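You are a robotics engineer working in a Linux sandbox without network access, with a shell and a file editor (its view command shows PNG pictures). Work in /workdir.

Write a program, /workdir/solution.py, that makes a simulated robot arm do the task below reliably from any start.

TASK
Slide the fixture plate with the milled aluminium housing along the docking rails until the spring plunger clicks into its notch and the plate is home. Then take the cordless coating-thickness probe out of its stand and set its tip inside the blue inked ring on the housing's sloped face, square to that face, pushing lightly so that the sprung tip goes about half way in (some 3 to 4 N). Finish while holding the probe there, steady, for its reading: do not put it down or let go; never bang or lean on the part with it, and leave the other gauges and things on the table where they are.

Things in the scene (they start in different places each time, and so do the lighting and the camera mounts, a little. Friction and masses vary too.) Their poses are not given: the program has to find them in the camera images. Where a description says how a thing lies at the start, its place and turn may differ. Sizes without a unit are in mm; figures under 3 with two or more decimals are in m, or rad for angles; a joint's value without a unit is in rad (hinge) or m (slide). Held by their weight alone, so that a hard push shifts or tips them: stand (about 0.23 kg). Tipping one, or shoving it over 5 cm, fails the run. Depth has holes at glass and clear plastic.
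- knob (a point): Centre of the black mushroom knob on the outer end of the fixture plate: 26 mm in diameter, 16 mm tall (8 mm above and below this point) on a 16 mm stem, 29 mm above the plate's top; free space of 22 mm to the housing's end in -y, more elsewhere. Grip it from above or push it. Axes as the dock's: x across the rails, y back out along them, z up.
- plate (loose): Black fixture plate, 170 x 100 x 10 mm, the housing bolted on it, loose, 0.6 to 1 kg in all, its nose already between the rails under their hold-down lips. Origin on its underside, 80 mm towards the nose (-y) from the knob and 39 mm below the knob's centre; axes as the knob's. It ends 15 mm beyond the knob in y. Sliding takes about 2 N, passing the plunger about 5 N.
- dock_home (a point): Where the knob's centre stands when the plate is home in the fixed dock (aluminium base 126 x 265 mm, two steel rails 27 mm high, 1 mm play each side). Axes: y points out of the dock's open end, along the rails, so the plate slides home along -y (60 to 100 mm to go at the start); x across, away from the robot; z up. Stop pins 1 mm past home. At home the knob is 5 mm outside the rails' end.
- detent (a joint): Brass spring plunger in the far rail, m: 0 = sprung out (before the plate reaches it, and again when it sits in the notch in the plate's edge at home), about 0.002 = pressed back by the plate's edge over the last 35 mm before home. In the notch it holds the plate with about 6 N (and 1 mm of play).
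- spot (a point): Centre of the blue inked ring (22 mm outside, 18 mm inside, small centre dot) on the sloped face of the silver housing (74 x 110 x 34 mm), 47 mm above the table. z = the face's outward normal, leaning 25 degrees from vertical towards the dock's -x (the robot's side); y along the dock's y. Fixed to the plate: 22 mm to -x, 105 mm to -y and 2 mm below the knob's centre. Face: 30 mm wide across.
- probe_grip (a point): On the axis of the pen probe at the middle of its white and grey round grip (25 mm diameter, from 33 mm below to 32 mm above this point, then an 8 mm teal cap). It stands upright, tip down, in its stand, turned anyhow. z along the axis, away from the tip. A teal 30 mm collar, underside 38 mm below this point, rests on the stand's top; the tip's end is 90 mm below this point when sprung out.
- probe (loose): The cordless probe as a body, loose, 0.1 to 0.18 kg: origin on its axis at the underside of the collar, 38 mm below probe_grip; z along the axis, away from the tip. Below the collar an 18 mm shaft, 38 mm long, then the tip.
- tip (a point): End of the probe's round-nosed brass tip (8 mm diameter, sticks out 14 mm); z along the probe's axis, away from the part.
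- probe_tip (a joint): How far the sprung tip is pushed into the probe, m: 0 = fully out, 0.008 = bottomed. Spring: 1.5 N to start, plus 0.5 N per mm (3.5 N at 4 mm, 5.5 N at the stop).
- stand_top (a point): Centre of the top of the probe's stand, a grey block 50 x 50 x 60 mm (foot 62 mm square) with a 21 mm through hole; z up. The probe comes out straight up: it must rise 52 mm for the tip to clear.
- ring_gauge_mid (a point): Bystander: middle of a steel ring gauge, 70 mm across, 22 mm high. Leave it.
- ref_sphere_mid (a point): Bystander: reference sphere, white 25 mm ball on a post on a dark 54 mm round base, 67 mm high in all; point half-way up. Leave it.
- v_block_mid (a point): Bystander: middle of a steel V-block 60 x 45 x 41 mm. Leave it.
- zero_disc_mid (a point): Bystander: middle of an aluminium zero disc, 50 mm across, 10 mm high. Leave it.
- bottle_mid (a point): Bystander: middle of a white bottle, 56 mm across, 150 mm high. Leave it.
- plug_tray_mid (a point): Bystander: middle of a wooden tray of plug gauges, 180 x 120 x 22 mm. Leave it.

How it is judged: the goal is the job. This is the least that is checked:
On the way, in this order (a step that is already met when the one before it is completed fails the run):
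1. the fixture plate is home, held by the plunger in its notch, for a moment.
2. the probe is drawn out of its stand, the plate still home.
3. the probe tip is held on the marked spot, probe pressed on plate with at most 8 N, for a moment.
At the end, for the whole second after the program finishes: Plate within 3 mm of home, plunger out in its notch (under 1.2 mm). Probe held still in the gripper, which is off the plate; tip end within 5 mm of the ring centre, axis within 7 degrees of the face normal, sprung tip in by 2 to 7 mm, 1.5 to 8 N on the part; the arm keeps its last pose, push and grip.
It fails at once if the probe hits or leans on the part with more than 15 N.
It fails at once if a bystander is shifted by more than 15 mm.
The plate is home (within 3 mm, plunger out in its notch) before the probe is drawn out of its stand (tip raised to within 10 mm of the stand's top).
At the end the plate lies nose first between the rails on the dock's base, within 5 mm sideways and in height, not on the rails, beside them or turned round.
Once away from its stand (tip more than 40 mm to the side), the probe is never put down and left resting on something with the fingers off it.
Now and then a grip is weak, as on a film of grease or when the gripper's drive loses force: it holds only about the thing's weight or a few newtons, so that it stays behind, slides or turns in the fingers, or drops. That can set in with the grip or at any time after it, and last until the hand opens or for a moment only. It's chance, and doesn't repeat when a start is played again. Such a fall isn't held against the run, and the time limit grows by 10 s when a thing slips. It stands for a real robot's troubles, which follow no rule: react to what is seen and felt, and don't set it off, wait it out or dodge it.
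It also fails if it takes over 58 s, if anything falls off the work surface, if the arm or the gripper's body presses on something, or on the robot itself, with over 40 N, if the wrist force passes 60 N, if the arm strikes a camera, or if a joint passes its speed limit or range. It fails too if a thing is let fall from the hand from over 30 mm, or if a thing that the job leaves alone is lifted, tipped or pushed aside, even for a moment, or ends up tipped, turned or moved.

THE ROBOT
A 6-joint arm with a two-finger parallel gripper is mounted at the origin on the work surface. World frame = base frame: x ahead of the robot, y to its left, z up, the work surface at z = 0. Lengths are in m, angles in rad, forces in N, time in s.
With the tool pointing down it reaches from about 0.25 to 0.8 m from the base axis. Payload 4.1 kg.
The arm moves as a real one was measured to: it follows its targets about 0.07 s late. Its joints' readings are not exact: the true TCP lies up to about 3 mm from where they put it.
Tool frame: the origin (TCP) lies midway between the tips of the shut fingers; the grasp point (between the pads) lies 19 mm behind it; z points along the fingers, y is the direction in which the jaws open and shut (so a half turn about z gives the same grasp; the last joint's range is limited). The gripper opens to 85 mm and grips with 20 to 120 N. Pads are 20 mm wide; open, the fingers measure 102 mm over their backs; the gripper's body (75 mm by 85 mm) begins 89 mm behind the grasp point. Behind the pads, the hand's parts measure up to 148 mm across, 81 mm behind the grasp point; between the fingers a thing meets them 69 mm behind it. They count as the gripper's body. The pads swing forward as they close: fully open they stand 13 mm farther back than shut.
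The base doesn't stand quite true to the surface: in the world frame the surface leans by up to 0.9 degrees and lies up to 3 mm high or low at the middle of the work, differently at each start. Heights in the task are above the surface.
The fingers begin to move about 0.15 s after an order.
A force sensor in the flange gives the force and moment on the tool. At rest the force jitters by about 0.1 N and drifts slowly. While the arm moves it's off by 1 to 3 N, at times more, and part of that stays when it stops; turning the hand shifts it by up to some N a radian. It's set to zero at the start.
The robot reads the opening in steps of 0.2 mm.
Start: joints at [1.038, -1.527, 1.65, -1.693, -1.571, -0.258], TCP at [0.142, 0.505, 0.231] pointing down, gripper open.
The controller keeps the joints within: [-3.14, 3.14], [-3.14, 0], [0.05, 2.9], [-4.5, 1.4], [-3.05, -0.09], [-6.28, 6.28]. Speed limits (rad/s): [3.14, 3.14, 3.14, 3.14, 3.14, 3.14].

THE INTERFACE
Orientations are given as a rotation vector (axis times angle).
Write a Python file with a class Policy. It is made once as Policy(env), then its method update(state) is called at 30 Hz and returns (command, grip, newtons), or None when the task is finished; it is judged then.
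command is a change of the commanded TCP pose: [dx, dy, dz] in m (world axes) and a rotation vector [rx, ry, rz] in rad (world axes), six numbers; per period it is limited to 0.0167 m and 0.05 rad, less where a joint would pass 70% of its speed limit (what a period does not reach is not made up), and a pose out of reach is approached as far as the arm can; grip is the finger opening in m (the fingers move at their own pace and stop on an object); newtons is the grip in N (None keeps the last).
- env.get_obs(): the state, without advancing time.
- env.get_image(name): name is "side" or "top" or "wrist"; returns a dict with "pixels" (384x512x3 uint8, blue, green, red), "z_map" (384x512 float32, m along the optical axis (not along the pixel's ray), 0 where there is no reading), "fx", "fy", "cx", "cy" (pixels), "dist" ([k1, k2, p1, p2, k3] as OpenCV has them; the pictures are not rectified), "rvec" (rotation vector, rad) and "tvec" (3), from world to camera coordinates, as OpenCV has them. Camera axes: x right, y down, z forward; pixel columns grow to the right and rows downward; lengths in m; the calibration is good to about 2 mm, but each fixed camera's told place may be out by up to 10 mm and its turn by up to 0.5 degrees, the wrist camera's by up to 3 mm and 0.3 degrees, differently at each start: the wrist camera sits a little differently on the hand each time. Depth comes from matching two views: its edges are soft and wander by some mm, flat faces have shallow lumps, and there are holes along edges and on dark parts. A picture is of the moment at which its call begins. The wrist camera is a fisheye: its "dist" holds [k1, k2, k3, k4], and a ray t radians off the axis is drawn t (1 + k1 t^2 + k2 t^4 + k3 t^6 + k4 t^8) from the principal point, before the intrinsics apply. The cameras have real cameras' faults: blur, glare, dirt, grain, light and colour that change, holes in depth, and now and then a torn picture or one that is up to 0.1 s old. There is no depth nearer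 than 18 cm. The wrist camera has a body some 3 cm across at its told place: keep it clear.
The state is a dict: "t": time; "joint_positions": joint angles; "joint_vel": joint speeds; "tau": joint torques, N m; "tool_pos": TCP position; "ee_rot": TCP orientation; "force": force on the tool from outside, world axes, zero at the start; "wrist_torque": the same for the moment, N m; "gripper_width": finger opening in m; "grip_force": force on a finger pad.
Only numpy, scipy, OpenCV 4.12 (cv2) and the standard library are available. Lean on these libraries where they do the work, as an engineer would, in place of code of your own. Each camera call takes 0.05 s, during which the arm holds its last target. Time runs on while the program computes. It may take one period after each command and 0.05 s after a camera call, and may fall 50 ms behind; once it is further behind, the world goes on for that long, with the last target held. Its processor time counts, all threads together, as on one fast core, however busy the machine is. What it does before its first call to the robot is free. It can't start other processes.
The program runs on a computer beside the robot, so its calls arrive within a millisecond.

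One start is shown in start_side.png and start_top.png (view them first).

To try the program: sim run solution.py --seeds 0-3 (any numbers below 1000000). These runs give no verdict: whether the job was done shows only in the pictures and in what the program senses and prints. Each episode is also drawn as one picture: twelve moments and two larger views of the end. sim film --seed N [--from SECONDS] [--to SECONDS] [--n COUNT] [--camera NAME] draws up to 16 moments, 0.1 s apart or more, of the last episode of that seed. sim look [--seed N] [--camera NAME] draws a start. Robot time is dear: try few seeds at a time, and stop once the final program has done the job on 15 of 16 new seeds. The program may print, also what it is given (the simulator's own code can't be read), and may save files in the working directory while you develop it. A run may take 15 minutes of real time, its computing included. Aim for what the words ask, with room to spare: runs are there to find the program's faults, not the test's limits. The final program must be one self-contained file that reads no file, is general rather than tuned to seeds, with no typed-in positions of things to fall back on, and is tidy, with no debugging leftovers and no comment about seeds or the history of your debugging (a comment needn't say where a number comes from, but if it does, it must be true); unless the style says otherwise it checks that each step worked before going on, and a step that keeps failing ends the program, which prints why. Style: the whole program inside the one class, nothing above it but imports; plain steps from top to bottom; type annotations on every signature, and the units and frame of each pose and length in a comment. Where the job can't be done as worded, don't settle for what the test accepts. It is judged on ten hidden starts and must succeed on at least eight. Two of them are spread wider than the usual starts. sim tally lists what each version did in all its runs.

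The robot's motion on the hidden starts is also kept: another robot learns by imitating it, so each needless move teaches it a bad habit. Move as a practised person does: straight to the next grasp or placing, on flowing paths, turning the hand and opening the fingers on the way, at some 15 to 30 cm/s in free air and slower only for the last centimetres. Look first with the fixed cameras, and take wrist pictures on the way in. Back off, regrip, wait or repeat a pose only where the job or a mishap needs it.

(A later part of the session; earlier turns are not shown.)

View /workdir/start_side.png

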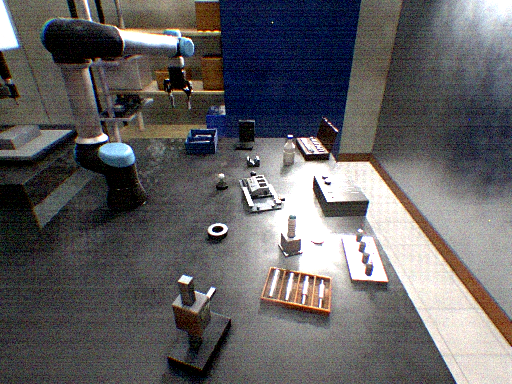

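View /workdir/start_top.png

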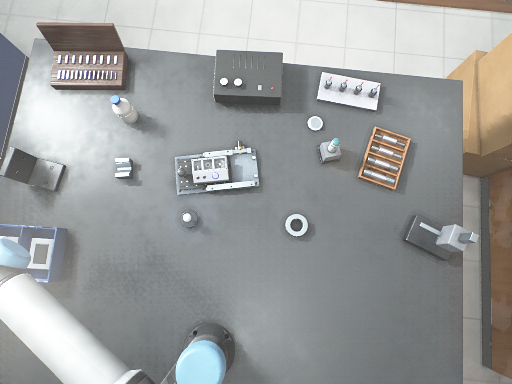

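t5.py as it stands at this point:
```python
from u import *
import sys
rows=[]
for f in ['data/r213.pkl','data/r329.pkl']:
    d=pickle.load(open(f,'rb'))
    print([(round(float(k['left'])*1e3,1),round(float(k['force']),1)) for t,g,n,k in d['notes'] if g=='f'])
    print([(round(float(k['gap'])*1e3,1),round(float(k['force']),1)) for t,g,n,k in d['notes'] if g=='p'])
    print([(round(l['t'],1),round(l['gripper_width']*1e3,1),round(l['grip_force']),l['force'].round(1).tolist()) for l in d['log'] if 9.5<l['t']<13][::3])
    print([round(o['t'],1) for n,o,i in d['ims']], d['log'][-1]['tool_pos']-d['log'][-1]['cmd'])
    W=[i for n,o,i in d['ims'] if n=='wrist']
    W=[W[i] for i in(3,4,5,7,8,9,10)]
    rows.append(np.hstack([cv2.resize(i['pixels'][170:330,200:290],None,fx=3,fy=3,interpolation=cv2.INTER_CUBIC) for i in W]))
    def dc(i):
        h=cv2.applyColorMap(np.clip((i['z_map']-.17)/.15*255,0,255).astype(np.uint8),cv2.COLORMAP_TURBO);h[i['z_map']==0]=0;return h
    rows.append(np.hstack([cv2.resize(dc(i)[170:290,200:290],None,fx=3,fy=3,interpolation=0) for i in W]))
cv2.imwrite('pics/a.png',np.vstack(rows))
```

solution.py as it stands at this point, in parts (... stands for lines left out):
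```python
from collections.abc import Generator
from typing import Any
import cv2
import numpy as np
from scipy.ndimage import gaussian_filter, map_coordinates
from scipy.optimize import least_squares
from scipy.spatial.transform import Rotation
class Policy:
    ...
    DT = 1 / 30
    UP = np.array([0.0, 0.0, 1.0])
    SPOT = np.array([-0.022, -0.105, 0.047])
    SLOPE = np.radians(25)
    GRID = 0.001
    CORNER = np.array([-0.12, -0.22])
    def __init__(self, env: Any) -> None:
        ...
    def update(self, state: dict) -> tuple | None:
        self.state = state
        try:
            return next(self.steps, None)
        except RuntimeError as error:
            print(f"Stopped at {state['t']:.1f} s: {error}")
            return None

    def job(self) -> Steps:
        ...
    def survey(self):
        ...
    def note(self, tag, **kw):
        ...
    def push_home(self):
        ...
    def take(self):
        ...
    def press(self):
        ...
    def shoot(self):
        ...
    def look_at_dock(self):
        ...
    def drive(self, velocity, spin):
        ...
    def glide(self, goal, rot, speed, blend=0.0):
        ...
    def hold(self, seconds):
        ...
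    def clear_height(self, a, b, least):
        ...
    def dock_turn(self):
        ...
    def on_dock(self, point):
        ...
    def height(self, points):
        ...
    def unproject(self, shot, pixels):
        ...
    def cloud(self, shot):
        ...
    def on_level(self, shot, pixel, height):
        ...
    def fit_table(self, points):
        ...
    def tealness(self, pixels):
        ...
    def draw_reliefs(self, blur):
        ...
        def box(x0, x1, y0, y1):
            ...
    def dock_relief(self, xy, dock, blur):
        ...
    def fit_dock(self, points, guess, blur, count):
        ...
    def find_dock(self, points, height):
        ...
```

```bash
cd /workdir; cp solution.py v1.py; cat > solution.py <<'E'
from collections.abc import Generator
from typing import Any

import cv2
import numpy as np
from scipy.ndimage import gaussian_filter, map_coordinates
from scipy.optimize import least_squares
from scipy.spatial import cKDTree
from scipy.spatial.transform import Rotation


class Policy:
    """Push the fixture plate home, then hold the probe's tip on the inked ring.

    Lengths are in m, angles in rad and forces in N unless a comment says otherwise.
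    Frames: "world" is the robot's base frame and "tool" the TCP's. "Dock" has the dock's axes and
    its origin on the table under the knob's home. A "height" is measured from the table.
    A probe pose is a 2 x 3 array: the centre of the collar's underside (m) and the unit axis,
    which points away from the tip.
    Each step is a generator that yields one command per control period.
    """

    Steps = Generator[tuple, None, Any]

    PERIOD = 1 / 30  # s
    UP = np.array([0.0, 0.0, 1.0])  # unit z, any frame
    HAND_DOWN = Rotation.from_euler("x", np.pi)  # tool in dock: fingers down, camera on the far side

    SPOT = np.array([-0.022, -0.105, 0.047])  # m, dock: ring centre with the plate home
    FACE = Rotation.from_euler("y", np.radians(-25))  # sloped face in dock, z along its normal
    RELIEF_CORNER = np.array([-0.12, -0.22])  # m, dock x, y: first cell of the 1 mm height models
    COARSE, FINE = 0.004, 0.0015  # m: blur of the height models, for top and wrist depth

    # The hand leans over the plate as it pushes, which keeps it clear of things behind the knob.
    PUSH_TURN = Rotation.from_euler("x", np.radians(18)) * HAND_DOWN  # tool in dock
    PUSH_POINT = np.array([0.0, 0.0235, 0.040])  # m, dock: TCP touching the knob at home

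    TIP = -0.052  # m, along the probe's axis: end of the sprung-out tip
    CAP = 0.072  # m, along the probe's axis: middle of the teal cap
    STAND_TOP = 0.060  # m, height
    # m, probe frame: radius, start and end along the axis of the cylinders that make up the probe
    PROBE_PARTS = np.array([[4, -52, -38], [9, -38, 0], [15, 0, 5], [12.5, 5, 72], [10, 72, 75.5],
                            [6, 75.5, 78]]) / 1000
    PUSH_ON_PART = 3.6  # N: the sprung tip is then about half way in

    def __init__(self, env: Any) -> None:
        self.env = env
        self.velocity = np.zeros(3)  # m/s, world: of the commanded TCP
        self.spin = np.zeros(3)  # rad/s, world: of the commanded TCP
        self.opening = 0.0  # m: commanded finger opening
        self.squeeze = 40.0  # N: commanded grip
        self.held: np.ndarray | None = None  # probe pose, tool; None while the hand is empty
        self.rays: dict[float, np.ndarray] = {}  # per camera: each pixel's ray at unit depth
        self.reliefs = {blur: self.draw_reliefs(blur) for blur in (self.COARSE, self.FINE)}
        self.steps = self.job()

    def update(self, state: dict) -> tuple | None:
        self.state = state
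        try:
            return next(self.steps, None)
        except RuntimeError as error:
            print(f"Stopped at {state['t']:.1f} s: {error}")
            return None

    def note(self, tag, **kw): pass  # DEV

    # ---------------------------------------------------------------- the job

    def job(self) -> Steps:
        self.pos = np.array(self.state["tool_pos"])  # m, world: commanded TCP
        self.rot = Rotation.from_rotvec(self.state["ee_rot"])  # commanded tool in world
        self.survey()

        for _ in range(3):
            if (yield from self.push_plate_home()):
                break
        else:
            raise RuntimeError("the plate will not slide home")

        probe = self.seated  # probe pose, world
        for _ in range(5):
            if self.is_in_stand(probe):
                taken = yield from self.draw_probe_from_stand()
            else:
                taken = yield from self.pick_up_fallen_probe(probe)
            if taken and (yield from self.set_probe_on_spot()):
                return
            probe = yield from self.search_for_probe()
        raise RuntimeError("the probe keeps slipping out of the fingers")

    def survey(self) -> None:
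        """Find the table, the dock, the probe and whatever stands in the way, with the top camera."""
        wrist = self.env.get_image("wrist")
        to_camera = Rotation.from_rotvec(wrist["rvec"])
        # Tool to wrist camera (rad, m): put into a wrist picture, it gives results in the tool frame.
        self.mount = {"rvec": (to_camera * self.rot).as_rotvec(),
                      "tvec": to_camera.apply(self.pos) + wrist["tvec"]}
        self.cloud(wrist)

        for _ in range(3):
            top = self.steady_top_picture()
            points = self.cloud(top)  # m, world
            reach = np.hypot(points[..., 0], points[..., 1])  # m from the base axis
            work = (reach > 0.25) & (reach < 0.9) & (points[..., 0] > 0.15)
            self.table = self.fit_table(points[work][::9])
            height = self.height(points)  # m
            work &= cv2.dilate((height > 0.19).astype(np.uint8), np.ones((13, 13))) == 0  # not the arm
            self.obstacles = np.c_[points[work, :2], height[work]][height[work] > 0.02]  # m: world x, y, height
            self.dock, dock_fit = self.find_dock(points[work])

            tall = cv2.dilate((work & (height > 0.085) & (height < 0.17)).astype(np.uint8), np.ones((5, 5)))
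            _, teal, _, pixel = cv2.minMaxLoc(cv2.GaussianBlur(self.tealness(top) * tall, (0, 0), 2.0))
            cap = self.ray_at_height(top, np.array(pixel, float), self.STAND_TOP + self.CAP)  # m, world
            self.seated = self.upright_at(cap[:2])  # probe pose in its stand, world
            self.note("survey", dock=self.dock, fit=dock_fit, teal=teal, cap=cap)  # DEV
            if dock_fit > 0.5 and teal > 0.04:
                return
        raise RuntimeError("the top camera does not show both the dock and the probe")

    def push_plate_home(self) -> Steps:
        """Push the knob with the shut fingers until the plate meets its stop pins. True if it is home."""
        self.opening = 0.0
        yield from self.cross_to(self.behind_knob(0.11), self.dock_turn() * self.PUSH_TURN, 0.035)
        self.look_at_dock()
        for _ in range(3):
            yield from self.glide(self.behind_knob(0.05), self.dock_turn() * self.PUSH_TURN, 0.2, blend=0.02)
            if self.look_at_dock():
                break
            yield self.drive(np.zeros(3), np.zeros(3))
        else:
            raise RuntimeError("the wrist camera does not show the plate in its dock")
        rot = self.dock_turn() * self.PUSH_TURN
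        out = self.dock_turn().apply([0, 1, 0])  # world: along the rails, away from home
        if (yield from self.glide(self.behind_knob(0.0), rot, 0.15, blend=0.005, limit=15.0)):
            home = self.on_dock(self.PUSH_POINT)  # m, world
            free = self.state["force"].copy()
            while True:
                left = (self.pos - home) @ out  # m still to go
                force = (self.state["force"] - free) @ out
                self.note("f", left=left, force=force)  # DEV
                if force > (10.0 if left < 0.004 else 22.0) or left < -0.012:
                    break
                speed = min(0.05 + 4 * max(self.dock[3] - left, 0), 0.12, 0.018 + 4 * max(left - 0.002, 0))  # m/s
                yield self.drive(-speed * out + 8 * (home + left * out - self.pos), np.zeros(3))
            self.note("pushed", left=left, force=force)  # DEV

        self.velocity[:] = 0.0
        yield from self.glide(self.pos + 0.012 * out + 0.075 * self.UP, rot, 0.2, blend=0.03)
        return self.look_at_dock(travel_only=True) and abs(self.dock[3]) < 0.003

    def draw_probe_from_stand(self) -> Steps:
        """Grip the upright probe from above and draw it out. True if it is in the hand."""
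        rot = self.dock_turn() * self.HAND_DOWN
        self.opening = 0.06
        yield from self.cross_to(self.seated[0] + 0.115 * self.UP, rot, 0.035)
        self.look_at_seated_probe(with_height=True)
        for _ in range(3):
            yield from self.glide(self.seated[0] + 0.085 * self.UP, rot, 0.2, blend=0.012)
            if self.look_at_seated_probe(with_height=False):
                break
            yield self.drive(np.zeros(3), np.zeros(3))
        else:
            return False

        self.opening = 0.045
        grasp = self.seated[0] + 0.012 * self.seated[1]  # m, world: fingertips a little above the collar
        for _ in range(3):
            if not (yield from self.glide(grasp, rot, 0.15, limit=12.0)):
                return False
            if (yield from self.close_on_probe(self.seated)):
                gripped = self.held[0, 2]  # m, tool z of the collar
                yield from self.glide(grasp + 0.06 * self.seated[1], rot, 0.15, blend=0.025)
                seen = self.look_at_held_probe(self.env.get_image("wrist"))
                slid = self.held[0, 2] - gripped  # m out of the fingers
                self.note("lift", slid=slid, seen=seen, firm=self.grip_is_firm())  # DEV
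                if seen and slid < 0.006 and self.grip_is_firm():
                    yield from self.glide(grasp + (0.09 + slid) * self.seated[1], rot, 0.2, blend=0.02)
                    stand = np.linalg.norm(self.obstacles[:, :2] - grasp[:2], axis=1) < 0.055
                    self.obstacles[stand, 2] = np.minimum(self.obstacles[stand, 2], self.STAND_TOP)
                    return True
                # The tip is still in the stand's hole: seat the probe again before letting go.
                print("The probe slips in the fingers: gripping again.")
                seat = grasp + np.clip(slid, 0.002, 0.04) * self.seated[1]  # m, world
                yield from self.glide(seat, rot, 0.06, limit=6.0)
            yield from self.let_go(0.045)
        return False

    def set_probe_on_spot(self) -> Steps:
        """Carry the probe to the ring and press it on. True once it stands right, False if it is lost."""
        self.spot = self.on_dock(self.SPOT)  # m, world
        self.normal = (self.dock_turn() * self.FACE).apply(self.UP)  # world: out of the face
        yield from self.cross_to(*self.aim(0.06), 0.11)
        self.look_at_held_probe(self.env.get_image("wrist"))

        for _ in range(4):
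            for gap, blend, speed in ((0.055, 0.015, 0.25), (0.02, 0.012, 0.1)):  # m, m, m/s
                yield from self.glide(*self.aim(gap), speed, blend=blend, limit=8.0)
                if not self.has_probe():
                    return False
                shot = self.env.get_image("wrist")
                seen = self.look_at_held_probe(shot)
                yield self.drive(self.velocity, self.spin)
                seen &= self.look_at_spot(shot)
            if seen and (yield from self.press()) and self.stands_right():
                return True
            if not self.has_probe():
                return False
            print("The probe does not stand right: setting it on again.")
        raise RuntimeError("the probe cannot be held square on the ring")

    def press(self) -> Steps:
        """Feed the probe along the face's normal until its tip is half way in. True if the push holds.

        The force reading drifts as the arm moves, so it is taken relative to its value just before
        the touch. The touch shows as a step: the spring's 1.5 N preload.
        """
        touch, rot = self.aim(0.0)  # m, world: TCP at the expected touch
        yield from self.glide(touch + 0.006 * self.normal, rot, 0.06, blend=0.003, limit=5.0)
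        gaps, forces = [], []  # m before the expected touch; N along the normal
        free, push, rest = None, 0.0, 0
        while self.has_probe() and rest < 12:
            gaps.append((self.state["tool_pos"] - touch) @ self.normal)
            forces.append(self.state["force"] @ self.normal)
            if len(forces) >= 9:
                means = np.convolve(forces, np.ones(4) / 4, "valid")
                if free is None:
                    step = means[5:] - means[:-5]
                    first = int(np.argmax(step - 0.5 * (np.array(gaps[4:-4]) / 0.006) ** 2))
                felt = np.mean(forces[-3:]) - means[first]
                sprung = 1.5 + 500 * (gaps[first + 4] - (self.pos - touch) @ self.normal)
                # Travel overstates the push if the probe slides in the fingers, so it has a limited say.
                push = felt + np.clip((sprung - felt) / 2, -0.6, 0.6)
                self.note("p", gap=gaps[-1], force=forces[-1], felt=felt, sprung=sprung, push=push, touch=gaps[first + 4])  # DEV
                if push > self.PUSH_ON_PART:
                    free = means[first]
            if forces[-1] - min(forces) > 8.0 or gaps[-1] < -0.05:
                return False
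            resting = push > (self.PUSH_ON_PART - 0.5 if rest else self.PUSH_ON_PART)
            rest = rest + 1 if resting else 0
            off_line = np.cross(self.normal, np.cross(touch - self.pos, self.normal))  # m, world
            yield self.drive(np.zeros(3) if resting else 5 * off_line - 0.01 * self.normal, np.zeros(3))
        if rest: self.note("pressed", gap=gaps[-1], felt=felt, sprung=sprung, push=push, touch=gaps[first + 4])  # DEV
        return self.has_probe() and push < 4.8

    def stands_right(self) -> bool:
        """Check in a wrist picture that the probe is on the ring's centre and square to the face."""
        if not any(self.look_at_held_probe(self.env.get_image("wrist")) for _ in range(3)):
            return False
        collar, axis = self.rot.apply(self.held)  # world, relative to the TCP
        miss = self.pos + collar + self.TIP * axis - self.spot  # m, world: to the sprung-out tip's end
        aside = np.linalg.norm(np.cross(miss, self.normal))  # m
        tilt = np.arccos(np.clip(axis @ self.normal, -1, 1))  # rad
        print(f"Tip {1000 * aside:.1f} mm from the ring's centre, {-1000 * miss @ self.normal:.1f} mm in, "
              f"axis {np.degrees(tilt):.1f} degrees off square.")
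        return aside < 0.0035 and tilt < np.radians(5)

    # ---------------------------------------------------------------- after a mishap

    def search_for_probe(self) -> Steps:
        """Look down from above for the lost probe. Returns its pose in world, once it lies still."""
        print("The probe is not in the hand: looking for it.")
        self.held, self.opening = None, 0.085
        lost_at = self.pos[:2].copy()  # m, world
        rot = self.dock_turn() * self.HAND_DOWN
        yield from self.glide(np.r_[lost_at, max(self.pos[2], 0.21)], self.rot, 0.25, blend=0.04)
        for shift in ([-0.06, 0.0], [-0.18, 0.0], [-0.1, 0.2], [-0.1, -0.2], [0.1, 0.0]):  # m, world
            view = lost_at + shift
            view *= np.clip(np.linalg.norm(view), 0.3, 0.7) / np.linalg.norm(view)
            yield from self.glide(np.r_[view, 0.22], rot, 0.3)
            before, misses = None, 0
            for _ in range(20):
                yield from self.hold(0.2)
                probe = self.find_probe(self.env.get_image("wrist"))
                if probe is None:
                    misses += 1
                    if misses == 2:
                        break
                elif before is not None and np.linalg.norm(probe[0] - before[0]) < 0.003:
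                    return probe
                before = probe
        raise RuntimeError("the probe was lost and cannot be found")

    def pick_up_fallen_probe(self, probe: np.ndarray) -> Steps:
        """Pick up the probe where it lies (pose in world). True if it is in the hand."""
        grasp, rot, self.opening = self.plan_grasp(probe)
        yield from self.glide(grasp + 0.13 * self.UP, rot, 0.3, blend=0.03)
        yield from self.glide(grasp - 0.06 * rot.apply(self.UP), rot, 0.2)
        yield from self.hold(0.1)
        probe = self.find_probe(self.env.get_image("wrist"))
        if probe is None or abs(probe[1] @ rot.apply([0, 1, 0])) > 0.5:
            return False
        grasp, rot, self.opening = self.plan_grasp(probe)
        yield from self.glide(grasp - 0.03 * rot.apply(self.UP), rot, 0.15, blend=0.008)
        if not (yield from self.glide(grasp, rot, 0.05, limit=8.0)):
            yield from self.glide(self.state["tool_pos"] + 0.004 * self.UP, rot, 0.05)
        if not (yield from self.close_on_probe(probe)):
            yield from self.let_go(0.045)
            return False
        yield from self.glide(self.pos + 0.09 * self.UP, rot, 0.2, blend=0.02)
        self.look_at_held_probe(self.env.get_image("wrist"))
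        return self.has_probe()

    def plan_grasp(self, probe: np.ndarray) -> tuple[np.ndarray, Rotation, float]:
        """Choose the grasp of a fallen probe (pose in world) that keeps clear of what lies around it.

        The hand slants towards the tip, so that the tip can later be set on the part from above.
        Returns the TCP (m, world), the tool in world and the finger opening (m).
        """
        collar, axis = probe
        heading = Rotation.from_euler("z", np.arctan2(-axis[1], -axis[0]))
        around = self.scene[(np.linalg.norm(self.scene - collar, axis=1) < 0.2) & (self.height(self.scene) > 0.005)]
        around = around[self.probe_distance(around, probe) > 0.005]  # m, world
        best = None
        for bend in np.radians([55, 70]):  # between the fingers and the probe
            rot = heading * Rotation.from_euler("y", -max(np.arccos(axis[2]) - bend, 0.0)) * self.HAND_DOWN
            forward = rot.apply(self.UP)
            for along in (0.032, 0.045, 0.022, 0.056):  # m from the collar
                centre = collar + along * axis  # m, world
                grasp = centre + forward * np.clip((self.height(centre) - 0.0085) / -forward[2], 0.002, 0.008)
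                x, y, z = np.abs(rot.inv().apply(around - grasp) - 0.002 * self.UP).T  # m, tool
                behind = (around - grasp) @ forward < 0.002
                for opening in (0.046, 0.035):
                    fingers = (x < 0.014) & (y < opening / 2 + 0.011)
                    hand = ((z > 0.04) & (x < 0.022) & (y < 0.07)) | ((z > 0.1) & (x < 0.045) & (y < 0.07))
                    hits = max(np.count_nonzero(behind & (fingers | hand)), 3)
                    if best is None or hits < best[0]:
                        best = (hits, grasp, rot, opening)
        self.note("plan", hits=best[0], grasp=best[1], opening=best[3], probe=probe.ravel())  # DEV
        return best[1:]

    # ---------------------------------------------------------------- the hand

    def close_on_probe(self, probe: np.ndarray) -> Steps:
        """Shut the fingers on the probe (pose in world). True if they hold it firmly."""
        self.opening = 0.0
        firm = 0
        for _ in range(30):
            yield self.drive(np.zeros(3), np.zeros(3))
            firm = firm + 1 if self.grip_is_firm() else 0
            if firm == 3:
                self.held = self.rot.inv().apply([probe[0] - self.pos, probe[1]]) * [1, 0, 1]
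                self.look_at_held_probe(self.env.get_image("wrist"))
                return True
        return False

    def let_go(self, opening: float) -> Steps:
        """Open the fingers to `opening` (m)."""
        self.held, self.opening = None, opening
        for _ in range(30):
            if self.state["gripper_width"] > opening - 0.008:
                return
            yield self.drive(np.zeros(3), np.zeros(3))

    def has_probe(self) -> bool:
        return 0.019 < self.state["gripper_width"] < 0.034

    def grip_is_firm(self) -> bool:
        return self.has_probe() and self.state["grip_force"] > 25.0

    # ---------------------------------------------------------------- motion

    def drive(self, velocity: np.ndarray, spin: np.ndarray) -> tuple:
        """One period's command towards a velocity (m/s, world) and spin (rad/s, world), eased in."""
        for now, wanted, acceleration in ((self.velocity, velocity, 1.2), (self.spin, spin, 6.0)):
            change = wanted - now
            now += change * min(1.0, acceleration * self.PERIOD / (np.linalg.norm(change) + 1e-12))
        self.pos = self.pos + self.velocity * self.PERIOD
        self.rot = Rotation.from_rotvec(self.spin * self.PERIOD) * self.rot
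        fading = self.held is not None and not self.grip_is_firm()
        return np.r_[self.velocity, self.spin] * self.PERIOD, self.opening, 100.0 if fading else self.squeeze

    def hold(self, seconds: float) -> Steps:
        for _ in range(round(seconds / self.PERIOD)):
            yield self.drive(np.zeros(3), np.zeros(3))

    def glide(self, goal: np.ndarray, rot: Rotation, speed: float, blend: float = 0.0, limit: float = 25.0) -> Steps:
        """Move to a TCP pose (m, world) at up to `speed` (m/s).

        Within `blend` (m) of the goal it hands over, still moving, so that the next move rounds the
        corner. Returns False if it is resisted with more than `limit` (N) or loses the probe.
        """
        free = self.state["force"].copy()
        while True:
            way, turn = goal - self.pos, (rot * self.rot.inv()).as_rotvec()
            if abs(self.state["joint_positions"][5] + turn @ self.rot.apply(self.UP)) > 5.5:
                turn *= 1 - 2 * np.pi / np.linalg.norm(turn)  # the long way round keeps the last joint in range
            distance, angle = np.linalg.norm(way), np.linalg.norm(turn)
            if distance < max(blend, 0.0004) and angle < max(4 * blend, 0.003):
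                return True
            if self.held is not None and not self.has_probe():
                return False
            if (free - self.state["force"]) @ way > limit * distance:
                self.velocity[:], self.spin[:] = 0.0, 0.0
                self.note("blocked", force=self.state["force"] - free, pos=self.pos)  # DEV
                return False
            if np.linalg.norm(self.pos - self.state["tool_pos"]) > 0.08:
                raise RuntimeError("the arm cannot follow its path")
            pace = min(speed, np.sqrt(1.4 * distance + 0.05 ** 2) - 0.05)  # m/s, braking at 0.7 m/s^2
            rate = min(1.2, np.sqrt(7.0 * angle + 0.25 ** 2) - 0.25)  # rad/s, braking at 3.5 rad/s^2
            time_left = max(distance / (pace + 1e-9), angle / (rate + 1e-9))
            yield self.drive(way / time_left, turn / time_left)

    def cross_to(self, goal: np.ndarray, rot: Rotation, blend: float) -> Steps:
        """Travel to within `blend` (m) of a TCP pose (m, world), or above it, over what is in the way."""
        hang = 0.0  # m: how far the probe's tip reaches beyond the TCP
        if self.held is not None:
            hang = np.linalg.norm(self.held[0] + self.TIP * self.held[1])
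        way = (goal - self.pos)[:2]  # m, world
        length = np.linalg.norm(way) + 1e-6
        offsets = self.obstacles[:, :2] - self.pos[:2]  # m, world
        along = np.clip(offsets @ way / length, 0, length)  # m along the way
        near = np.linalg.norm(offsets - along[:, None] * way / length, axis=1) < 0.07
        needed = self.obstacles[near, 2] + hang + 0.03 + self.pos[2] - self.height(self.pos)  # m, world z
        goal = np.r_[goal[:2], needed.max(initial=goal[2])]
        reached = np.maximum(along[near] - 0.07, 0) / length  # share of the way at which each is met
        too_high = needed > self.pos[2] + np.maximum(reached * (goal[2] - self.pos[2]), 0) + 0.012
        if too_high.any():
            share = np.min(reached[too_high] * (goal[2] - self.pos[2]) / (needed[too_high] - self.pos[2]))
            via = np.r_[self.pos[:2] + share * way, goal[2]]  # m, world
            turn = Rotation.from_rotvec(share * (rot * self.rot.inv()).as_rotvec())
            yield from self.glide(via, turn * self.rot, 0.28, blend=0.03 + 0.1 * share * length)
        yield from self.glide(goal, rot, 0.28, blend=blend)

    # ---------------------------------------------------------------- poses

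    def table_turn(self) -> Rotation:
        """The table's lean in world."""
        return Rotation.from_rotvec([self.table[1], -self.table[0], 0.0])

    def dock_turn(self) -> Rotation:
        """The dock's axes in world."""
        return self.table_turn() * Rotation.from_euler("z", self.dock[2])

    def on_dock(self, point: np.ndarray) -> np.ndarray:
        """A point (m), from dock to world."""
        return self.dock_turn().apply(point) + np.r_[self.dock[:2], self.table @ np.r_[self.dock[:2], 1]]

    def height(self, points: np.ndarray) -> np.ndarray:
        """Heights (m) of points (m, world)."""
        return points[..., 2] - points[..., :2] @ self.table[:2] - self.table[2]

    def behind_knob(self, above: float) -> np.ndarray:
        """The TCP (m, world) `above` (m) the start of the push, which is 9 mm short of the knob."""
        return self.on_dock(self.PUSH_POINT + [0.0, self.dock[3] + 0.009, above])

    def upright_at(self, xy: np.ndarray) -> np.ndarray:
        """The pose (world) of the probe in a stand at xy (m, world)."""
        return np.array([np.r_[xy, self.table @ np.r_[xy, 1] + self.STAND_TOP], self.table_turn().apply(self.UP)])

    def is_in_stand(self, probe: np.ndarray) -> bool:
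        """Whether a probe pose (world) is upright at the stand; the stand's place is then updated."""
        if probe[1, 2] < 0.97 or np.linalg.norm(probe[0] - self.seated[0]) > 0.04:
            return False
        self.seated[0, :2] = probe[0, :2]
        return True

    def aim(self, gap: float) -> tuple[np.ndarray, Rotation]:
        """The TCP pose (m, world) that holds the probe square to the face, its tip `gap` (m) off the ring."""
        collar, axis = self.held  # tool
        across = self.dock_turn().apply([0, -1, 0])  # world: the jaws open along the rails
        rot = Rotation.align_vectors([self.normal, across], [axis, [0, 1, 0]], weights=[np.inf, 1])[0]
        return self.spot + gap * self.normal - rot.apply(collar + self.TIP * axis), rot

    # ---------------------------------------------------------------- pictures

    def steady_top_picture(self) -> dict:
        """Three top pictures merged, against grain, tears and holes."""
        shots = [self.env.get_image("top") for _ in range(3)]
        depths = np.array([shot["z_map"] for shot in shots])  # m
        return dict(shots[0], pixels=np.sort([shot["pixels"] for shot in shots], axis=0)[1],
                    z_map=depths.sum(0) / np.maximum((depths > 0).sum(0), 1))

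    def intrinsics(self, shot: dict) -> np.ndarray:
        return np.array([[shot["fx"], 0, shot["cx"]], [0, shot["fy"], shot["cy"]], [0, 0, 1]])

    def unproject(self, shot: dict, pixels: np.ndarray) -> np.ndarray:
        """The rays of pixels, in the camera's frame at unit depth."""
        undistort = cv2.fisheye.undistortPoints if len(shot["dist"]) == 4 else cv2.undistortPoints
        flat = undistort(pixels.reshape(-1, 1, 2), self.intrinsics(shot), shot["dist"]).reshape(pixels.shape)
        return np.concatenate([flat, np.ones_like(flat[..., :1])], axis=-1)

    def project(self, shot: dict, points: np.ndarray) -> np.ndarray:
        """The pixels of points (m, the picture's frame) in a wrist picture."""
        pixels, _ = cv2.fisheye.projectPoints(points.reshape(-1, 1, 3).astype(float), shot["rvec"], shot["tvec"],
                                              self.intrinsics(shot), shot["dist"])
        return pixels.reshape(*points.shape[:-1], 2).astype(np.float32)

    def sight(self, shot: dict, pixel: np.ndarray) -> tuple[np.ndarray, np.ndarray]:
        """The camera's place (m) and a pixel's unit ray, in the picture's frame."""
        turn = cv2.Rodrigues(shot["rvec"])[0]
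        ray = turn.T @ self.unproject(shot, pixel)
        return -turn.T @ shot["tvec"], ray / np.linalg.norm(ray)

    def ray_at_height(self, shot: dict, pixel: np.ndarray, height: float) -> np.ndarray:
        """The point (m, world) at `height` (m) on a pixel's ray."""
        eye, ray = self.sight(shot, pixel)
        return eye + ray * (height - self.height(eye)) / (self.height(eye + ray) - self.height(eye))

    def cloud(self, shot: dict) -> np.ndarray:
        """Each pixel's point (m, the picture's frame); NaN where there is no depth."""
        if shot["fx"] not in self.rays:
            rows, columns = np.indices(shot["z_map"].shape, dtype=np.float32)
            self.rays[shot["fx"]] = self.unproject(shot, np.dstack([columns, rows]))
        depth = np.where(shot["z_map"] > 0, shot["z_map"], np.nan).astype(np.float32)
        turn = cv2.Rodrigues(shot["rvec"])[0]
        return cv2.transform(self.rays[shot["fx"]] * depth[..., None], np.c_[turn.T, -turn.T @ shot["tvec"]])

    def points_near(self, shot: dict, centre: np.ndarray, radius: float) -> np.ndarray:
        """A picture's points within `radius` (m) of `centre` (all m, the picture's frame)."""
        points = self.cloud(shot).reshape(-1, 3)
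        offsets = points - centre.astype(np.float32)
        return points[np.einsum("ij,ij->i", offsets, offsets) < radius ** 2]

    def fit_table(self, points: np.ndarray) -> np.ndarray:
        """The table's plane z = a x + b y + c (m, world) among points (m, world)."""
        points = points[np.abs(points[:, 2]) < 0.05]
        if len(points) < 100:
            raise RuntimeError("the table is not in view")
        basis = np.c_[points[:, :2], np.ones(len(points))]
        plane = np.array([0.0, 0.0, np.percentile(points[:, 2], 30)])
        for band in (0.012, 0.007, 0.005, 0.004, 0.004):  # m
            flat = np.abs(points[:, 2] - basis @ plane) < band
            plane = np.linalg.lstsq(basis[flat], points[flat, 2], rcond=None)[0]
        return plane

    # ---------------------------------------------------------------- seeing the dock
    # A dock pose is [x, y, yaw, travel]: the knob's home (m, world), the dock's turn about z (rad)
    # and how far the plate still is from home (m).

    def draw_reliefs(self, blur: float) -> tuple[np.ndarray, np.ndarray]:
        """Height models (m) of the dock and of the plate at home, on a 1 mm grid, blurred by `blur` (m)."""
        x, y = np.mgrid[-120:120, -220:160] + 0.5  # mm, dock, as are the figures below

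        def box(left: float, right: float, front: float, back: float) -> np.ndarray:
            return (x > left) & (x < right) & (y > front) & (y < back)

        dock = 10.0 * box(-63, 63, -168, 97)  # base
        dock[np.hypot(np.abs(x) - 57, y + 5) < 6] = 22  # the rails' rounded ends
        dock[box(-63, -46, -155, -5) | box(46, 63, -155, -5)] = 27  # rails
        dock[box(46, 51, -143, -95)] = 10  # gap in the far lip
        dock[box(51, 63, -143, -95) | box(63, 90, -126, -114)] = 21  # plunger
        dock[np.hypot(np.abs(x) - 30, y + 161) < 5] = 23  # stop pins
        housing = np.minimum(54, 47 + (x + 22) * np.tan(np.radians(25)))
        plate = np.where(box(-37, 37, -145, -35), housing, 20.0 * box(-50, 50, -155, 15))
        plate[box(0, 31, -65, -41) | box(0, 31, -99, -71) | box(0, 31, -139, -105)] = 41  # pockets
        plate[np.hypot(x, y) < 13] = 55  # knob
        return gaussian_filter(dock / 1000, blur * 1000), gaussian_filter(plate / 1000, blur * 1000)

    def dock_relief(self, xy: np.ndarray, dock: np.ndarray, blur: float) -> np.ndarray:
        """The heights (m) that a dock pose predicts at xy (m, world)."""
        cos, sin = np.cos(dock[2]), np.sin(dock[2])
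        local = (xy - dock[:2]) @ np.array([[cos, -sin], [sin, cos]])  # m, dock
        cells = (1000 * (local - self.RELIEF_CORNER) - 0.5).T
        fixed, plate = self.reliefs[blur]
        return np.maximum(map_coordinates(fixed, cells, order=1),
                          map_coordinates(plate, cells - [[0], [1000 * dock[3]]], order=1))

    def fit_dock(self, points: np.ndarray, guess: np.ndarray, blur: float) -> tuple[np.ndarray, float]:
        """Refine a dock pose on points (m, world). Also returns the share of them that it explains."""
        local = Rotation.from_euler("z", -guess[2]).apply(points - np.r_[guess[:2], 0])  # m, dock
        on_dock = (np.abs(local[:, 0]) < 0.078) & (np.abs(local[:, 1] + 0.03) < 0.155)
        points = points[on_dock & (self.height(points) < 0.062)]
        if len(points) < 500:
            return guess, 0.0
        points = points[np.random.default_rng(0).permutation(len(points))[:3500]]
        xy, height = points[:, :2].astype(float), self.height(points)
        fit = least_squares(lambda dock: self.dock_relief(xy, dock, blur) - height, guess, loss="soft_l1",
                            f_scale=0.002, x_scale=[1, 1, 10, 1], ftol=1e-4, max_nfev=15)
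        return fit.x, float(np.mean(np.abs(fit.fun) < 0.005))

    def find_dock(self, points: np.ndarray) -> tuple[np.ndarray, float]:
        """Search the whole table's points (m, world) for the dock. Returns what fit_dock does."""
        cell = 0.005  # m
        edges = np.arange(0.05, 1.0, cell), np.arange(-0.7, 0.7, cell)  # m, world x and y
        height = np.clip(self.height(points), 0, 0.08)
        total = np.histogram2d(points[:, 0], points[:, 1], edges, weights=height)[0]
        count = np.histogram2d(points[:, 0], points[:, 1], edges)[0]
        relief = (gaussian_filter(total, 0.7) / (gaussian_filter(count, 0.7) + 0.01)).astype(np.float32)
        window = np.mgrid[-34:35, -34:35].reshape(2, -1).T * cell  # m, world, about the template's middle
        matches = []
        for yaw in np.radians(np.arange(-60, 61, 6)):
            pose = np.r_[-0.03 * np.sin(yaw), 0.03 * np.cos(yaw), yaw, 0.08]
            template = self.dock_relief(window, pose, self.COARSE).reshape(69, 69).astype(np.float32)
            footprint = cv2.dilate((template > 0.004).astype(np.uint8), np.ones((3, 3)))
            misfit, _, (column, row), _ = cv2.minMaxLoc(cv2.matchTemplate(relief, template, cv2.TM_SQDIFF, mask=footprint))
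            pose[:2] += np.array([edges[0][row], edges[1][column]]) + 34.5 * cell
            matches.append((misfit / footprint.sum(), pose))
        return self.fit_dock(points, min(matches, key=lambda match: match[0])[1], self.COARSE)

    def look_at_dock(self, travel_only: bool = False) -> bool:
        """Update the dock pose and the table from a wrist picture. True if the picture fits.

        After the push, with `travel_only`, just the plate's distance from home is taken over.
        """
        points = self.points_near(self.env.get_image("wrist"), self.on_dock(np.zeros(3)), 0.22)[::3]
        table, self.table = self.table, self.fit_table(points[::5])
        guess = self.dock.copy()
        if travel_only:
            guess[3] = max((self.pos - self.on_dock(self.PUSH_POINT)) @ self.dock_turn().apply([0, 1, 0]) - 0.005, 0)
        dock, share = self.fit_dock(points, self.fit_dock(points, guess, self.COARSE)[0], self.FINE)
        self.note("dock", dock=dock, share=share, h=self.table @ np.r_[dock[:2], 1])  # DEV
        fits = share > 0.72
        if travel_only or not fits:
            self.table, dock[:3] = table, self.dock[:3]
        self.dock = dock if fits else guess
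        return fits

    def look_at_spot(self, shot: dict) -> bool:
        """Update the ring's centre from a wrist picture. True if the ring or the housing was made out."""
        face = self.dock_turn() * self.FACE
        points = self.points_near(shot, self.spot, 0.14)  # m, world
        local = face.inv().apply(points - self.spot)  # m, face frame, from the ring
        on_face = (np.abs(local[:, 0]) < 0.008) & (np.abs(local[:, 1] - 0.012) < 0.04) & (np.abs(local[:, 2]) < 0.012)
        if np.count_nonzero(on_face) < 30:
            return False
        rise = np.median(local[on_face, 2])  # m along the normal

        # The face is redrawn flat at 0.5 mm a pixel and searched for a blue ring of 10 mm radius.
        grid = np.moveaxis(np.mgrid[-60:61, -60:61], 0, -1) * 0.0005  # m, face frame
        flat = face.apply(np.c_[grid.reshape(-1, 2), np.full(121 ** 2, rise)]).reshape(121, 121, 3) + self.spot
        colour = cv2.remap(shot["pixels"], self.project(shot, flat), None, cv2.INTER_LINEAR).astype(np.float32)
        ink = (colour[..., 0] - colour[..., 1:].mean(-1)) / (colour[..., 0] + 30)
        radius = np.linalg.norm(grid[34:87, 34:87], axis=-1)  # m
        ring = np.exp(-((radius - 0.01) / 0.0014) ** 2).astype(np.float32)
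        _, score, _, (column, row) = cv2.minMaxLoc(cv2.matchTemplate(ink, ring, cv2.TM_CCOEFF_NORMED))
        self.note("ring", score=score, shift=face.inv().apply(flat[row + 26, column + 26] - self.spot))  # DEV
        if score > 0.45:
            self.spot = flat[row + 26, column + 26]
            return True

        # Glare can wash the ink out; the ring's place on the housing is known as well.
        points = points[::2] - rise * self.normal
        dock, share = self.fit_dock(points, self.fit_dock(points, self.dock, self.COARSE)[0], self.FINE)
        self.note("noring", dock=dock, share=share)  # DEV
        if share > 0.72:
            self.dock = dock
            self.spot = self.on_dock(self.SPOT + [0, dock[3], 0]) + rise * self.normal
        return share > 0.72

    # ---------------------------------------------------------------- seeing the probe

    def tealness(self, shot: dict) -> np.ndarray:
        """How teal each pixel is, from 0 to about 0.5, whatever the light's colour and strength."""
        colour = cv2.GaussianBlur(shot["pixels"].astype(np.float32), (0, 0), 1.0)
        grey = np.median(colour[::8, ::8].reshape(-1, 3), axis=0) + 1
        blue, green, red = cv2.split(cv2.transform(colour, np.diag(grey.mean() / grey)))
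        return np.maximum(np.minimum(blue, green) - red - 0.5 * np.maximum(blue - green, 0), 0) / (green + 20)

    def find_cap(self, shot: dict, ends: np.ndarray) -> np.ndarray | None:
        """The cap's pixel in a wrist picture, sought about the line between `ends` (m, the picture's frame)."""
        start, end = self.project(shot, ends).round().astype(int).tolist()
        teal = self.tealness(shot)
        teal *= cv2.line(np.zeros(teal.shape, np.uint8), start, end, 1, 76)
        level = cv2.blur(teal, (11, 11)).max()
        if level < 0.05:
            return None
        mask = cv2.morphologyEx((teal > 0.45 * level).astype(np.uint8), cv2.MORPH_OPEN, np.ones((5, 5)))
        blobs = cv2.findContours(mask, cv2.RETR_EXTERNAL, cv2.CHAIN_APPROX_SIMPLE)[0]
        if not blobs:
            return None
        moments = cv2.moments(cv2.convexHull(max(blobs, key=cv2.contourArea)))
        return np.array([moments["m10"], moments["m01"]]) / moments["m00"]

    def probe_distance(self, points: np.ndarray, probe: np.ndarray) -> np.ndarray:
        """Signed distances (m) of points (m) from the surface of a probe posed in the same frame."""
        along = (points - probe[0]) @ probe[1]
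        radial = np.linalg.norm(points - probe[0] - along[:, None] * probe[1], axis=1)
        radius, start, end = self.PROBE_PARTS.T[..., None]
        side, face = radial - radius, np.maximum(start - along, along - end)
        outside = np.hypot(np.maximum(side, 0), np.maximum(face, 0)).min(axis=0)
        return np.where(outside > 0, outside, side[(face <= 0).argmax(axis=0), np.arange(len(points))])

    def fit_probe(self, shot: dict, points: np.ndarray, guess: np.ndarray, cap: np.ndarray | None,
                  hinges: np.ndarray) -> tuple[np.ndarray, int]:
        """Refine a probe pose on points (m) and on the cap's pixel, all in the picture's frame.

        The probe may turn only about the unit axes in `hinges`. Also returns how many points it explains.
        """
        def pose(change: np.ndarray) -> np.ndarray:
            return np.array([guess[0] + change[:3], Rotation.from_rotvec(10 * change[3:] @ hinges).apply(guess[1])])

        def misfit(change: np.ndarray, near: np.ndarray) -> np.ndarray:
            probe = pose(change)
            surface = self.probe_distance(near, probe)
            surface = surface / np.sqrt(1 + (surface / 0.002) ** 2) / np.sqrt(len(near) + 1)  # strays count little
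            off_sight = np.zeros(3) if cap is None else np.cross(probe[0] + self.CAP * probe[1] - eye, ray)
            return 1000 * np.r_[surface, 0.3 * off_sight, 0.01 * change]

        if cap is not None:
            eye, ray = self.sight(shot, cap)
        change = np.zeros(3 + len(hinges))
        for margin in (0.008, 0.003):  # m
            near = points[self.probe_distance(points, pose(change)) < margin]
            near = near[::len(near) // 500 + 1].astype(float)
            change = least_squares(misfit, change, args=(near,), x_scale=0.002, ftol=1e-3, max_nfev=12).x
        probe = pose(change)
        return probe, int(np.count_nonzero(np.abs(self.probe_distance(points, probe)) < 0.002))

    def look_at_seated_probe(self, with_height: bool) -> bool:
        """Update the pose of the probe in its stand from a wrist picture. True if it was made out.

        A late picture is out along the hand's motion, so the height is taken only while the hand
        moves level, and the last word on x and y comes while it moves down.
        """
        shot = self.env.get_image("wrist")
        points = self.points_near(shot, self.seated[0], 0.2)  # m, world
        table = self.fit_table(points[::15])
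        points = points[np.linalg.norm(points[:, :2] - self.seated[0, :2], axis=1) < 0.05]
        points = points[points[:, 2] - table @ np.r_[self.seated[0, :2], 1] > self.STAND_TOP + 0.012]
        points = points[np.abs(self.cloud_in_tool(shot, points)[:, 2]) > 0.0] if False else points
        guess = np.array([np.r_[self.seated[0, :2], table @ np.r_[self.seated[0, :2], 1] + self.STAND_TOP], self.seated[1]])
        cap = self.find_cap(shot, guess[0] + np.outer([self.CAP, self.CAP], guess[1]))
        if cap is None:
            return False
        eye, ray = self.sight(shot, cap)
        guess[0, :2] = (eye + ray * (guess[0, 2] + self.CAP - eye[2]) / ray[2])[:2]
        probe, count = self.fit_probe(shot, points, guess, cap, np.zeros((0, 3)))
        self.note("seated", guess=guess[0], probe=probe[0], count=count)  # DEV
        if count < 60:
            return False
        self.seated[0] = np.r_[probe[0, :2], guess[0, 2] if with_height else self.seated[0, 2]]
        return True

    def look_at_held_probe(self, shot: dict) -> bool:
        """Update the probe's pose in the tool frame from a wrist picture. True if it was made out."""
        shot = dict(shot, **self.mount)
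        points = self.points_near(shot, self.held[0], 0.12)  # m, tool
        points = points[(np.abs(points[:, 1] - self.held[0, 1]) < 0.009)]  # between the fingers
        cap = self.find_cap(shot, self.held[0] + np.outer([self.CAP, self.CAP - 0.04], self.held[1]))
        guess = self.held.copy()
        if cap is not None:  # slide the guess along its axis to where the cap is seen
            eye, ray = self.sight(shot, cap)
            along = np.linalg.lstsq(np.c_[guess[1], -ray], eye - guess[0], rcond=None)[0][0]
            guess[0] += (along - self.CAP) * guess[1]
        probe, count = self.fit_probe(shot, points, guess, cap, np.array([[0.0, 1.0, 0.0]]))
        self.note("held", collar=probe[0], tip=probe[0] + self.TIP * probe[1], tilt=np.degrees(np.arctan2(-probe[1, 0], -probe[1, 2])), count=count, cap=cap if cap is not None else 0)  # DEV
        if count < 60:
            return False
        self.held = probe
        return True

    def find_probe(self, shot: dict) -> np.ndarray | None:
        return None
E
cat > off2.py <<'E'
import pickle,glob,time,numpy as np,solution,cv2
from scipy.spatial.transform import Rotation
np.set_printoptions(suppress=True,linewidth=200)
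class E:
    def get_image(s,n):
        if n=='top': s.i=(s.i+1)%3; return s.T[s.i]
        return s.w
for f in ['data/r213.pkl','data/r329.pkl']:
    d=pickle.load(open(f,'rb'));e=E();e.i=0;e.T=[i for n,o,i in d['ims'] if n=='top'];W=[(o,i) for n,o,i in d['ims'] if n=='wrist']
    p=solution.Policy(e);p.note=lambda t,**k:print(t,{a:np.round(b,4).tolist() for a,b in k.items()})
    def at(k):
        o,e.w=W[k];p.state=o;p.pos=o['tool_pos'];p.rot=Rotation.from_rotvec(o['ee_rot'])
    def T(fn,*a):
        t=time.process_time();r=fn(*a);print('     ->',r,round(time.process_time()-t,3))
    at(0);T(p.survey);at(1);T(p.look_at_dock);at(2);T(p.look_at_dock,True);at(3);T(p.look_at_seated_probe,True)
    at(5);p.held=p.rot.inv().apply([p.seated[0]-p.pos,p.seated[1]])*[1,0,1];print(p.held)
    for k in range(5,11): at(k);T(p.look_at_held_probe,e.w)
    p.spot=p.on_dock(p.SPOT);p.normal=(p.dock_turn()*p.FACE).apply(p.UP)
    for k in range(8,11): at(k);T(p.look_at_spot,e.w)
    T(p.stands_right)
E
export OMP_NUM_THREADS=1 OPENBLAS_NUM_THREADS=1; sed -i '/cloud_in_tool/d' solution.py; python3 off2.py
```

```text
survey {'dock': [0.6524, 0.1138, -0.0706, 0.0908], 'fit': 0.8017, 'teal': 0.2239, 'cap': [0.4574, -0.3756, 0.1377]}
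     -> None 0.158
dock {'dock': [0.6573, 0.1188, -0.051, 0.0862], 'share': 0.93, 'h': 0.0067}
     -> True 0.029
dock {'dock': [0.6557, 0.1182, -0.0533, -0.0004], 'share': 0.892, 'h': 0.0059}
     -> True 0.026
seated {'guess': [0.4601, -0.372, 0.0678], 'probe': [0.4592, -0.3728, 0.0682], 'count': 554}
     -> True 0.016
[[-0.00370957  0.          0.01207892]
 [ 0.00833187 -0.         -0.99995432]]
held {'collar': [-0.003, 0.0013, 0.0154], 'tip': [-0.0024, 0.0013, 0.0674], 'tilt': 0.615, 'count': 449, 'cap': [239.6023, 281.261]}
     -> True 0.013
held {'collar': [-0.0034, 0.0013, 0.031], 'tip': [-0.0035, 0.0013, 0.083], 'tilt': -0.1469, 'count': 534, 'cap': [240.8324, 269.1337]}
     -> True 0.012
held {'collar': [-0.0039, -0.0003, 0.0734], 'tip': [-0.0043, -0.0003, 0.1254], 'tilt': -0.456, 'count': 503, 'cap': [240.1245, 244.3446]}
     -> True 0.012
held {'collar': [-0.0039, -0.0003, 0.0734], 'tip': [-0.0043, -0.0003, 0.1254], 'tilt': -0.4558, 'count': 145, 'cap': 0}
     -> True 0.009
held {'collar': [-0.0031, -0.0009, 0.0597], 'tip': [-0.004, -0.0009, 0.1117], 'tilt': -1.074, 'count': 184, 'cap': 0}
     -> True 0.012
held {'collar': [-0.0031, -0.0003, 0.0507], 'tip': [-0.0042, -0.0003, 0.1026], 'tilt': -1.2273, 'count': 232, 'cap': 0}
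     -> True 0.012
ring {'score': 0.9142, 'shift': [-0.0045, -0.001, 0.0025]}
     -> True 0.006
ring {'score': 0.9543, 'shift': [0.0, 0.0, -0.0002]}
     -> True 0.006
ring {'score': 0.8498, 'shift': [-0.0, -0.0, -0.0002]}
     -> True 0.006
held {'collar': [-0.0031, -0.0003, 0.0507], 'tip': [-0.0042, -0.0003, 0.1026], 'tilt': -1.2273, 'count': 243, 'cap': 0}
Tip 1.6 mm from the ring's centre, 57.1 mm in, axis 1.0 degrees off square.
     -> True 0.01
survey {'dock': [0.6197, 0.1777, -0.1374, 0.0959], 'fit': 0.7637, 'teal': 0.236, 'cap': [0.4619, -0.3526, 0.1292]}
     -> None 0.14
dock {'dock': [0.6234, 0.1806, -0.1252, 0.0957], 'share': 0.9209, 'h': 0.0086}
     -> True 0.029
dock {'dock': [0.6219, 0.1815, -0.1282, -0.0015], 'share': 0.882, 'h': 0.0079}
     -> True 0.035
seated {'guess': [0.463, -0.3486, 0.0605], 'probe': [0.4638, -0.3486, 0.061], 'count': 612}
     -> True 0.013
[[-0.00263916 -0.          0.01238691]
 [-0.01137512  0.         -0.99984675]]
held {'collar': [-0.0018, -0.0012, 0.0145], 'tip': [-0.0006, -0.0012, 0.0665], 'tilt': 1.4003, 'count': 458, 'cap': [234.7536, 281.7279]}
     -> True 0.013
held {'collar': [-0.0009, -0.0015, 0.0172], 'tip': [0.0022, -0.0015, 0.0691], 'tilt': 3.4124, 'count': 440, 'cap': [234.7138, 281.6984]}
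     -> True 0.017
held {'collar': [-0.0023, -0.0011, 0.0139], 'tip': [-0.002, -0.0011, 0.0659], 'tilt': 0.4149, 'count': 457, 'cap': [234.9236, 281.5467]}
     -> True 0.015
held {'collar': [-0.0024, -0.0012, 0.0139], 'tip': [-0.0023, -0.0012, 0.0659], 'tilt': 0.1251, 'count': 451, 'cap': [234.9206, 281.0458]}
     -> True 0.013
held {'collar': [-0.0023, -0.0012, 0.0144], 'tip': [-0.0021, -0.0012, 0.0664], 'tilt': 0.236, 'count': 455, 'cap': [234.7556, 280.9804]}
     -> True 0.01
held {'collar': [-0.0023, -0.0014, 0.0153], 'tip': [-0.0018, -0.0014, 0.0673], 'tilt': 0.5394, 'count': 487, 'cap': [234.6917, 280.9487]}
     -> True 0.016
ring {'score': 0.9601, 'shift': [-0.0035, -0.0005, 0.0014]}
     -> True 0.005
ring {'score': 0.8162, 'shift': [-0.0, -0.0, -0.0]}
     -> True 0.005
ring {'score': 0.6811, 'shift': [0.0, -0.0, -0.0001]}
     -> True 0.005
held {'collar': [-0.0007, -0.0018, 0.0201], 'tip': [0.0029, -0.0018, 0.0719], 'tilt': 3.9318, 'count': 503, 'cap': [234.6917, 280.9487]}
Tip 4.9 mm from the ring's centre, 13.9 mm in, axis 3.5 degrees off square.
     -> False 0.017
```

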